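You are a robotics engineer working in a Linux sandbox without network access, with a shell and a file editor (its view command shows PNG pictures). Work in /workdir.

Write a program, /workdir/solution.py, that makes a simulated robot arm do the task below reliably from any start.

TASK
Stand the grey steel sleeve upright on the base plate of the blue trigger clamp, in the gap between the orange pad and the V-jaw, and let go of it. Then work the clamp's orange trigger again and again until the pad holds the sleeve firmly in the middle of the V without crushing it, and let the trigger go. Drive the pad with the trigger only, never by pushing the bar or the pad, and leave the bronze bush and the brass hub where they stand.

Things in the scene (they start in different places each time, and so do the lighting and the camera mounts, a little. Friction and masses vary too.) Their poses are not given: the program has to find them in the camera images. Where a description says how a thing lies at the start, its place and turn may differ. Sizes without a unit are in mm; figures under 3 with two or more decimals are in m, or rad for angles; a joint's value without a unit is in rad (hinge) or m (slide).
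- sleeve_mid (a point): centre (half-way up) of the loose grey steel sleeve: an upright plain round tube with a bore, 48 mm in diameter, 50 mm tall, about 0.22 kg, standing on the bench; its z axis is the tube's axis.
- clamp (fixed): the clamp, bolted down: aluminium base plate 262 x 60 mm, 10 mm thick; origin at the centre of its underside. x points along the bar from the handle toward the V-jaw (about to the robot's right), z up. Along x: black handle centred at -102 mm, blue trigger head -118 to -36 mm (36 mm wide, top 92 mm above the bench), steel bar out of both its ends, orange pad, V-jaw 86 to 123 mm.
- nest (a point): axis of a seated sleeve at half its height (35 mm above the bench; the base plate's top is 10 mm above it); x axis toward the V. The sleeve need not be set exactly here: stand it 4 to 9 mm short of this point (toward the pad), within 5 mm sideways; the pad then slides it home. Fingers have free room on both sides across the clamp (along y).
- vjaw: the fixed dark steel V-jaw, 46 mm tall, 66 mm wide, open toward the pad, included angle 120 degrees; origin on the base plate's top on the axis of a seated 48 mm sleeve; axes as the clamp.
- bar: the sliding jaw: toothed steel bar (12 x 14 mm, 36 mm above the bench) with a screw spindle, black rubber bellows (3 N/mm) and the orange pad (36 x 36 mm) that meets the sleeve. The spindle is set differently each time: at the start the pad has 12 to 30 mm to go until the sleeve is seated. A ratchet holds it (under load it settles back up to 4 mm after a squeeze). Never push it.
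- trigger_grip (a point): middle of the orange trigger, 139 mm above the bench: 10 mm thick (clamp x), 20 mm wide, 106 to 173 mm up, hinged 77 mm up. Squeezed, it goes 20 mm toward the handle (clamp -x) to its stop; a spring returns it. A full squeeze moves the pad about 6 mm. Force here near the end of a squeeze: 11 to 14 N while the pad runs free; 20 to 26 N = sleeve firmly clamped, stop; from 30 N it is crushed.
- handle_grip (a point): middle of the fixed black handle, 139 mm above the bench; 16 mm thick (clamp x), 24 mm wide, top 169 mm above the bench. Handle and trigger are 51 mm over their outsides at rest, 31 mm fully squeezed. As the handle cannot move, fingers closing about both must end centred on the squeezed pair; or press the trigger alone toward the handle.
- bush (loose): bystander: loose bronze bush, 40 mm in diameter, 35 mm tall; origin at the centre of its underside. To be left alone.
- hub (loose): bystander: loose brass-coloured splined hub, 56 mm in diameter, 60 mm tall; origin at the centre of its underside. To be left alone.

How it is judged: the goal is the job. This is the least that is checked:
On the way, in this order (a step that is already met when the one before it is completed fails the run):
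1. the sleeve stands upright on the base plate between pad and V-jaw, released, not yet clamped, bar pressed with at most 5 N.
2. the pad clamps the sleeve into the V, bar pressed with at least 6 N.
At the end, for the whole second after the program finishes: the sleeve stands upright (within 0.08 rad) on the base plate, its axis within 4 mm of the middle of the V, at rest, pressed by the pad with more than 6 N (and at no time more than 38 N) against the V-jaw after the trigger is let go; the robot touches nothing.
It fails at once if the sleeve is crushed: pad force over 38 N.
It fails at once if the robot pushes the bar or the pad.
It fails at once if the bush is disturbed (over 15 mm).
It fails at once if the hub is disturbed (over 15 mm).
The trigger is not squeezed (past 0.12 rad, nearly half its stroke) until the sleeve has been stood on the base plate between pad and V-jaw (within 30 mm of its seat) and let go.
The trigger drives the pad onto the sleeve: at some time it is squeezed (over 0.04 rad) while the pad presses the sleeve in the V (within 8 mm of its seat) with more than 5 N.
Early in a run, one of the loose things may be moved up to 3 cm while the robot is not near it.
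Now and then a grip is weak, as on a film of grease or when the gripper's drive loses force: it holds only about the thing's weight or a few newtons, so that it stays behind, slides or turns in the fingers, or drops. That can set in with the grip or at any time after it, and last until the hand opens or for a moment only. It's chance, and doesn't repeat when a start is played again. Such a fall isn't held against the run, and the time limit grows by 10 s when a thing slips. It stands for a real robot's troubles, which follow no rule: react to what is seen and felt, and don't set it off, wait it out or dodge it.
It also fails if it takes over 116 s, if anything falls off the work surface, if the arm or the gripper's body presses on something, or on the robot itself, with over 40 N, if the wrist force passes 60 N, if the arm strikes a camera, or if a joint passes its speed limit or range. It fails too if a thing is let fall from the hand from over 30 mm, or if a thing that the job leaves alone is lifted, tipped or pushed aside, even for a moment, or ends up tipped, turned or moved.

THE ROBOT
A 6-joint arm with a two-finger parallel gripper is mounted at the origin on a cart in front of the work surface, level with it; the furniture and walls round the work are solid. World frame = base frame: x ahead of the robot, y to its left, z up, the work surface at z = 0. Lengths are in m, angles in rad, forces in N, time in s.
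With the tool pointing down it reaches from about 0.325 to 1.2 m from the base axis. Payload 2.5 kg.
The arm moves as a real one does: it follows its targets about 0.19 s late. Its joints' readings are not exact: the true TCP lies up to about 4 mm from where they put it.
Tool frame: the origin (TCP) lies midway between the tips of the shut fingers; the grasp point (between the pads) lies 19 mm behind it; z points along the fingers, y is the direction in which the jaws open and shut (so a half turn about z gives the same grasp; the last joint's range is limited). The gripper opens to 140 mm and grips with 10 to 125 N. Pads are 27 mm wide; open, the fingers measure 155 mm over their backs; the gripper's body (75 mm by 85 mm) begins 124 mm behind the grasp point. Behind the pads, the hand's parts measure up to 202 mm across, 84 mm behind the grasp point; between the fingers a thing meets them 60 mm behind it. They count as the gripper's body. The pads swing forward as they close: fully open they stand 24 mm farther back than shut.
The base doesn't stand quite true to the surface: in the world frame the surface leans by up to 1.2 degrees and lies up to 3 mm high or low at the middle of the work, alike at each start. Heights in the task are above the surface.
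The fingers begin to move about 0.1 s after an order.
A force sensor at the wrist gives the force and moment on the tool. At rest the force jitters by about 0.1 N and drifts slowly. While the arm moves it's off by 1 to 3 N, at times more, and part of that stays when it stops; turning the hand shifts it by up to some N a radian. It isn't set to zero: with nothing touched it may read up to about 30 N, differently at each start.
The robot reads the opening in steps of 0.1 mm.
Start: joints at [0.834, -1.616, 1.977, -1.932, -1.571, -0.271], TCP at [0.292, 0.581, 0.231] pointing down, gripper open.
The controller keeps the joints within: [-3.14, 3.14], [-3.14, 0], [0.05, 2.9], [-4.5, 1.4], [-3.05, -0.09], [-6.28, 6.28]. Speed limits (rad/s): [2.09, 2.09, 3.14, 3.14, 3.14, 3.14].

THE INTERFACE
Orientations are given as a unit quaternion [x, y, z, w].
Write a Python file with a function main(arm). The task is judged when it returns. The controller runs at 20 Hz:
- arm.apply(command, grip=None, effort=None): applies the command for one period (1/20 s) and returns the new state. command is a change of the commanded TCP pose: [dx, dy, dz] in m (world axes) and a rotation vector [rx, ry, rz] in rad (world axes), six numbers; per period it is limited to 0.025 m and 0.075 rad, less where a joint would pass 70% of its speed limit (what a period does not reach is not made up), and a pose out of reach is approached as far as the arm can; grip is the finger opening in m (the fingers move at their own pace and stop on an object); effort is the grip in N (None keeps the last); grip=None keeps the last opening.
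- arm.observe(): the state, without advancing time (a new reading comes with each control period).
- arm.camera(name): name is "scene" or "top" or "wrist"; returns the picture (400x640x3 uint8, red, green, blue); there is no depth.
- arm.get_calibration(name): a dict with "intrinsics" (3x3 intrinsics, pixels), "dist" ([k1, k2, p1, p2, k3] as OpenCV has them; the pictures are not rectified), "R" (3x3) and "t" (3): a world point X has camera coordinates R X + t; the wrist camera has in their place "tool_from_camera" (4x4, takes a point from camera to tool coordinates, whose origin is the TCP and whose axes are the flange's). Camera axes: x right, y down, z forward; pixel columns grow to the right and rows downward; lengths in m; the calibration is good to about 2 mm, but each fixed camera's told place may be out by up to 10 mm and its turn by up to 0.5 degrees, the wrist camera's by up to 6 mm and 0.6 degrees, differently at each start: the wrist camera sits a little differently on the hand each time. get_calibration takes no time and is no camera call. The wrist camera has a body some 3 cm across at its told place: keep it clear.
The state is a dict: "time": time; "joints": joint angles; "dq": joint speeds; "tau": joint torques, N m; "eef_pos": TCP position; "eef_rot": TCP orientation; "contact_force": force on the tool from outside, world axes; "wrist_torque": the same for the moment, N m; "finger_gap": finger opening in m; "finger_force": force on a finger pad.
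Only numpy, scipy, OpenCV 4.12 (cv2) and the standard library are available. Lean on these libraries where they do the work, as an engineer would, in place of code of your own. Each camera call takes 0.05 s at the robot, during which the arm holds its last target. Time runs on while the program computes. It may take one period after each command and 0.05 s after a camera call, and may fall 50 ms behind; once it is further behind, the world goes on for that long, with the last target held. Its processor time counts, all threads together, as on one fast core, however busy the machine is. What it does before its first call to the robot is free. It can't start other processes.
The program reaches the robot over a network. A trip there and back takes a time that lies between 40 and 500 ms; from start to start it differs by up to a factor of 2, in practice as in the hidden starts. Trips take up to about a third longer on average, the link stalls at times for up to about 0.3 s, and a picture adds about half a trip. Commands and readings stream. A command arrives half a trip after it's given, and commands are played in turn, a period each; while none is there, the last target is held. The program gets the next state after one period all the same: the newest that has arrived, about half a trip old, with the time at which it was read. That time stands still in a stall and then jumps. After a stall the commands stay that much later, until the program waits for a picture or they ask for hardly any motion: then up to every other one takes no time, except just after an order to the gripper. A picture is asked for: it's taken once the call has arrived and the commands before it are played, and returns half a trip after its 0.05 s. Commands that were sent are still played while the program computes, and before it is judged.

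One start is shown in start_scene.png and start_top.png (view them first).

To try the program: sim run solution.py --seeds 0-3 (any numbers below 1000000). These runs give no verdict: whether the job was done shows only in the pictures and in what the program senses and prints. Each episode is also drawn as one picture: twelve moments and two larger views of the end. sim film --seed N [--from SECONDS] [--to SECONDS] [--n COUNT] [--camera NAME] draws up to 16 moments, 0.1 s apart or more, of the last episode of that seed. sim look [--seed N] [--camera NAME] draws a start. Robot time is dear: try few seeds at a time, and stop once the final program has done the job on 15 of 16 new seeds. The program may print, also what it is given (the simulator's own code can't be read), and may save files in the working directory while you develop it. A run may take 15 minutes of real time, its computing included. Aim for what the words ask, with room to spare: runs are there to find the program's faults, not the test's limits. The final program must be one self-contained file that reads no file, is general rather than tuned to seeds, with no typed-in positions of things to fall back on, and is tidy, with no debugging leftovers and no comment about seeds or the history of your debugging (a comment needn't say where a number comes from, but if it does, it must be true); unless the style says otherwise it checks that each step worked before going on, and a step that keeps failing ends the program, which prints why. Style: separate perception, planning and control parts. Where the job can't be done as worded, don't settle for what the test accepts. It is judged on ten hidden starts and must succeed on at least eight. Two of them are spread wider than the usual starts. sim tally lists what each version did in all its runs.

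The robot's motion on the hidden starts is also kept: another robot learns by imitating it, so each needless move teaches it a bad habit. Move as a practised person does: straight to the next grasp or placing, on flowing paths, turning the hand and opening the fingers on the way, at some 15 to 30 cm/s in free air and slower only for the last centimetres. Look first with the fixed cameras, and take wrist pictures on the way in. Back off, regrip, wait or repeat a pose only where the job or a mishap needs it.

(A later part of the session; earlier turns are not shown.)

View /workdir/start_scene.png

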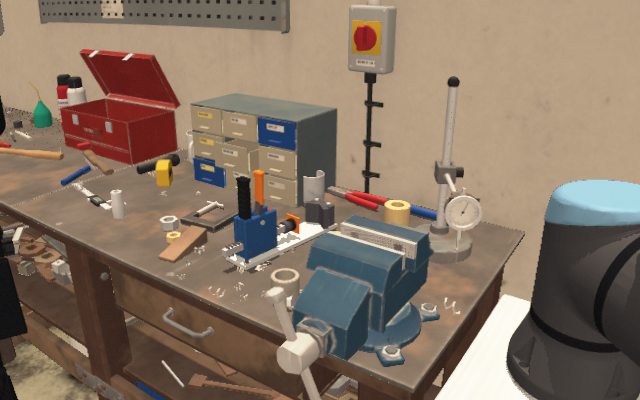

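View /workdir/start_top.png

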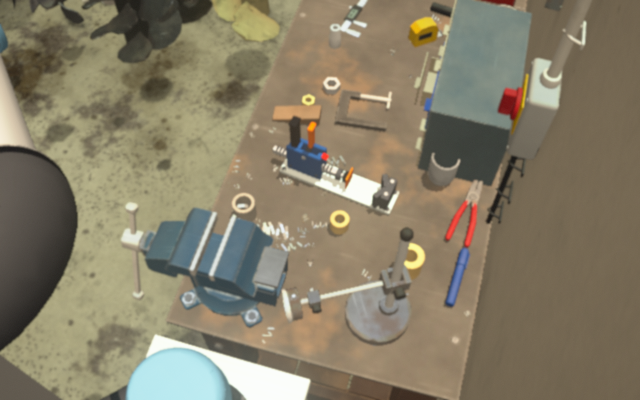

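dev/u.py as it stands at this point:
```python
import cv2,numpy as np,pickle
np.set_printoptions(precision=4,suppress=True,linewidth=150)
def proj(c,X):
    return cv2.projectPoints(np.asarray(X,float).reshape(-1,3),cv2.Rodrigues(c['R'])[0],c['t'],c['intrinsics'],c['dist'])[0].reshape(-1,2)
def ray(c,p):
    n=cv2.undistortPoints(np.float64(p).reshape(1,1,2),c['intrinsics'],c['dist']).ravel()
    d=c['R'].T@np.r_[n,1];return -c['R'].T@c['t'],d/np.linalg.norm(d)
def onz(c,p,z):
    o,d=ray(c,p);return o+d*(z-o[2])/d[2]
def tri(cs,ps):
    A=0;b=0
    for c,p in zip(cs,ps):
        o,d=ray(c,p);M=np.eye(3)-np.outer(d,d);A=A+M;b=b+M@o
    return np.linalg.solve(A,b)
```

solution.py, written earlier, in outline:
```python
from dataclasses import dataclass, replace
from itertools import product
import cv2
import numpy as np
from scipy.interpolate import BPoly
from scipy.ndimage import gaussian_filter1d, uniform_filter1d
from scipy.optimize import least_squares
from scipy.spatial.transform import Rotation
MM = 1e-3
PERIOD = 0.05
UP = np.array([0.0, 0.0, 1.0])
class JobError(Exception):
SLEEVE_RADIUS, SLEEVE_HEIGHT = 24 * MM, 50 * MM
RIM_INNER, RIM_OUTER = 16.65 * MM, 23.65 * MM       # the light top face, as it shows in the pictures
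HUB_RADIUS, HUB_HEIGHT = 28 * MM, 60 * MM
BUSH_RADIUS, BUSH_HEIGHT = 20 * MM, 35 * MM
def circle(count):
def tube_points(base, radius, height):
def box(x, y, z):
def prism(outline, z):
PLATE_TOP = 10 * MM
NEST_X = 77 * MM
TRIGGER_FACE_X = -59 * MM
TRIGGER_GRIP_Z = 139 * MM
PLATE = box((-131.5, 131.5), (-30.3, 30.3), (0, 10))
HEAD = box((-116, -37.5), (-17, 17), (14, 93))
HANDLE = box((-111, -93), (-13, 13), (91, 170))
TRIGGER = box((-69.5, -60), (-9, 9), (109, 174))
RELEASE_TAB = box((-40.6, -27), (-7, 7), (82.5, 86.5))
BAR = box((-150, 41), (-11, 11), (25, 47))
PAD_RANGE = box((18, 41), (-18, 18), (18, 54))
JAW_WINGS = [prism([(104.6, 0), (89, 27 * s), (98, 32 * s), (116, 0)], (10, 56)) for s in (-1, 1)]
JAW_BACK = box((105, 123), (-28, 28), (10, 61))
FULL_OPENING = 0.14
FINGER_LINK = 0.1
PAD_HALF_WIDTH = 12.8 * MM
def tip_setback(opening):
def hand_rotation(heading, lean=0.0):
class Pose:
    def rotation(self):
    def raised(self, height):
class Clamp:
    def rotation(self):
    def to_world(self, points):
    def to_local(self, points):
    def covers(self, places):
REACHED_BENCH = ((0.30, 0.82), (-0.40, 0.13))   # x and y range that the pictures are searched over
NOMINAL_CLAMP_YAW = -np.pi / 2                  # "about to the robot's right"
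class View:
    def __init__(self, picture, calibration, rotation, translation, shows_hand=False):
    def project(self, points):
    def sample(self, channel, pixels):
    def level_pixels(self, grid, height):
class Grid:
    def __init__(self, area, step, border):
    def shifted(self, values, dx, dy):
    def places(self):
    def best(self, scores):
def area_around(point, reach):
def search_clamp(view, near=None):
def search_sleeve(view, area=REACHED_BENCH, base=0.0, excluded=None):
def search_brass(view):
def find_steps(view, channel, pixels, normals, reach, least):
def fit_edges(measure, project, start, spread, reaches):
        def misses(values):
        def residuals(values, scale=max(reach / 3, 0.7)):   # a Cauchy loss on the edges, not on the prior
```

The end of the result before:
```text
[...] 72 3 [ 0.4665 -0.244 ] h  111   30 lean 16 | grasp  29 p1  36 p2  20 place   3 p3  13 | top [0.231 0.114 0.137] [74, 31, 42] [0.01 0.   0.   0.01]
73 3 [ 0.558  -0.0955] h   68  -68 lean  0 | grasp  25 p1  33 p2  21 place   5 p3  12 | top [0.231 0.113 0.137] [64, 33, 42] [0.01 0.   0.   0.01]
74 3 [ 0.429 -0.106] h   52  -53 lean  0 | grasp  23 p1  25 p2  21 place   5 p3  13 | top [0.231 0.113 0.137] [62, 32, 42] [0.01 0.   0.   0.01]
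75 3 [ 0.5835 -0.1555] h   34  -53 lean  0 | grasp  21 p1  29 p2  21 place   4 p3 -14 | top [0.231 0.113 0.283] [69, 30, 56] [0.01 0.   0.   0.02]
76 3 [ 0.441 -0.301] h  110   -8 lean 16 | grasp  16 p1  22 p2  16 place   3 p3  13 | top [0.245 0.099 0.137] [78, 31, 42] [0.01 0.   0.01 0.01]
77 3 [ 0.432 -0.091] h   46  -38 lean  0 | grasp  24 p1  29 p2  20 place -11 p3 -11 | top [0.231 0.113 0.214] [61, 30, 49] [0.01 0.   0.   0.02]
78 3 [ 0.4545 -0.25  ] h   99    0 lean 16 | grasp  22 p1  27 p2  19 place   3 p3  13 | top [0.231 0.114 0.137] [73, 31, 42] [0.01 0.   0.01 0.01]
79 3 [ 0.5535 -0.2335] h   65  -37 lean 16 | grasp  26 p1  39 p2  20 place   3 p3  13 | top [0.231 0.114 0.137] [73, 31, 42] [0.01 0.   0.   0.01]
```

```bash
cd /workdir/dev; cat > t5.py <<'E'
import sys,time;sys.path.insert(0,'..')
from u import *
from solution import *
L=pickle.load(open('../data/looks.pkl','rb'))
for s in (3,13,20,22,29,30,42,45,48,75,77):
    im,c=L[s];v=View(im,c,c['R'],c['t']);cl,sc=search_clamp(v);B=search_brass(v);print(s,cl.origin,[cl.to_local(b)[:2].round(3) for b in B])
d=pickle.load(open('../data/survey.pkl','rb'));W=d['cal']['wrist'];s0=pickle.load(open('../data/s0.pkl','rb'));M=calibrate_mount(s0['img']['wrist'],W,.14)
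V=[wrist_view(im,W,M,Rotation.from_quat(s['eef_rot']),s['eef_pos']) for im,_,s in d['pics']]
c=s0['cal']['scene'];V+=[View(s0['img']['scene'],c,c['R'],c['t'])];I=[p[0] for p in d['pics']]+[s0['img']['scene']];ims=[]
for i in(0,1,5,7,9,10):
    v=V[i];o=cv2.resize(I[i][...,::-1],None,fx=1.5,fy=1.5)
    for F in FURNITURE[:-1]:
        p=(v.project(F)*1.5).astype(int)
        if np.abs(p).max()>2500:continue
        for a in range(8):
            for b in(1,2,4):cv2.line(o,tuple(p[a]),tuple(p[a^b]),(0,255,0))
    ims.append(o)
cv2.imwrite('m.png',np.vstack([np.hstack(ims[i:i+2]) for i in(0,2,4)]))
E
python3 t5.py
```

View /workdir/dev/m.png

```text
3 [ 0.572 -0.036  0.   ] [array([-0.014, -0.118]), array([ 0.092, -0.087]), array([-0.114,  0.193])]
13 [ 0.532 -0.112  0.   ] [array([0.098, 0.105]), array([ 0.037, -0.085]), array([-0.197,  0.216])]
20 [ 0.536 -0.056  0.   ] [array([ 0.168, -0.104]), array([ 0.058, -0.082]), array([-0.039,  0.263])]
22 [ 0.5   -0.176  0.   ] [array([-0.084, -0.095]), array([-0.043, -0.165]), array([-0.23 ,  0.271])]
29 [ 0.528 -0.084  0.   ] [array([ 0.102, -0.072]), array([0.182, 0.003]), array([-0.212,  0.184])]
30 [ 0.532 -0.176  0.   ] [array([ 0.015, -0.109]), array([0.037, 0.091]), array([-0.295,  0.139])]
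42 [ 0.608 -0.192  0.   ] [array([ 0.155, -0.118]), array([-0.047, -0.162]), array([-0.269,  0.092])]
45 [ 0.516 -0.004  0.   ] [array([ 0.045, -0.208]), array([ 0.062, -0.09 ]), array([0.073, 0.263])]
48 [ 0.508 -0.048  0.   ] [array([-0.123,  0.09 ]), array([ 0.09 , -0.083]), array([-0.027,  0.292])]
75 [ 0.496 -0.032  0.   ] [array([-0.041,  0.09 ]), array([ 0.094, -0.077]), array([-0.071,  0.293])]
77 [ 0.524 -0.18   0.   ] [array([-0.183, -0.061]), array([ 0.029, -0.081]), array([-0.231,  0.243])]
```

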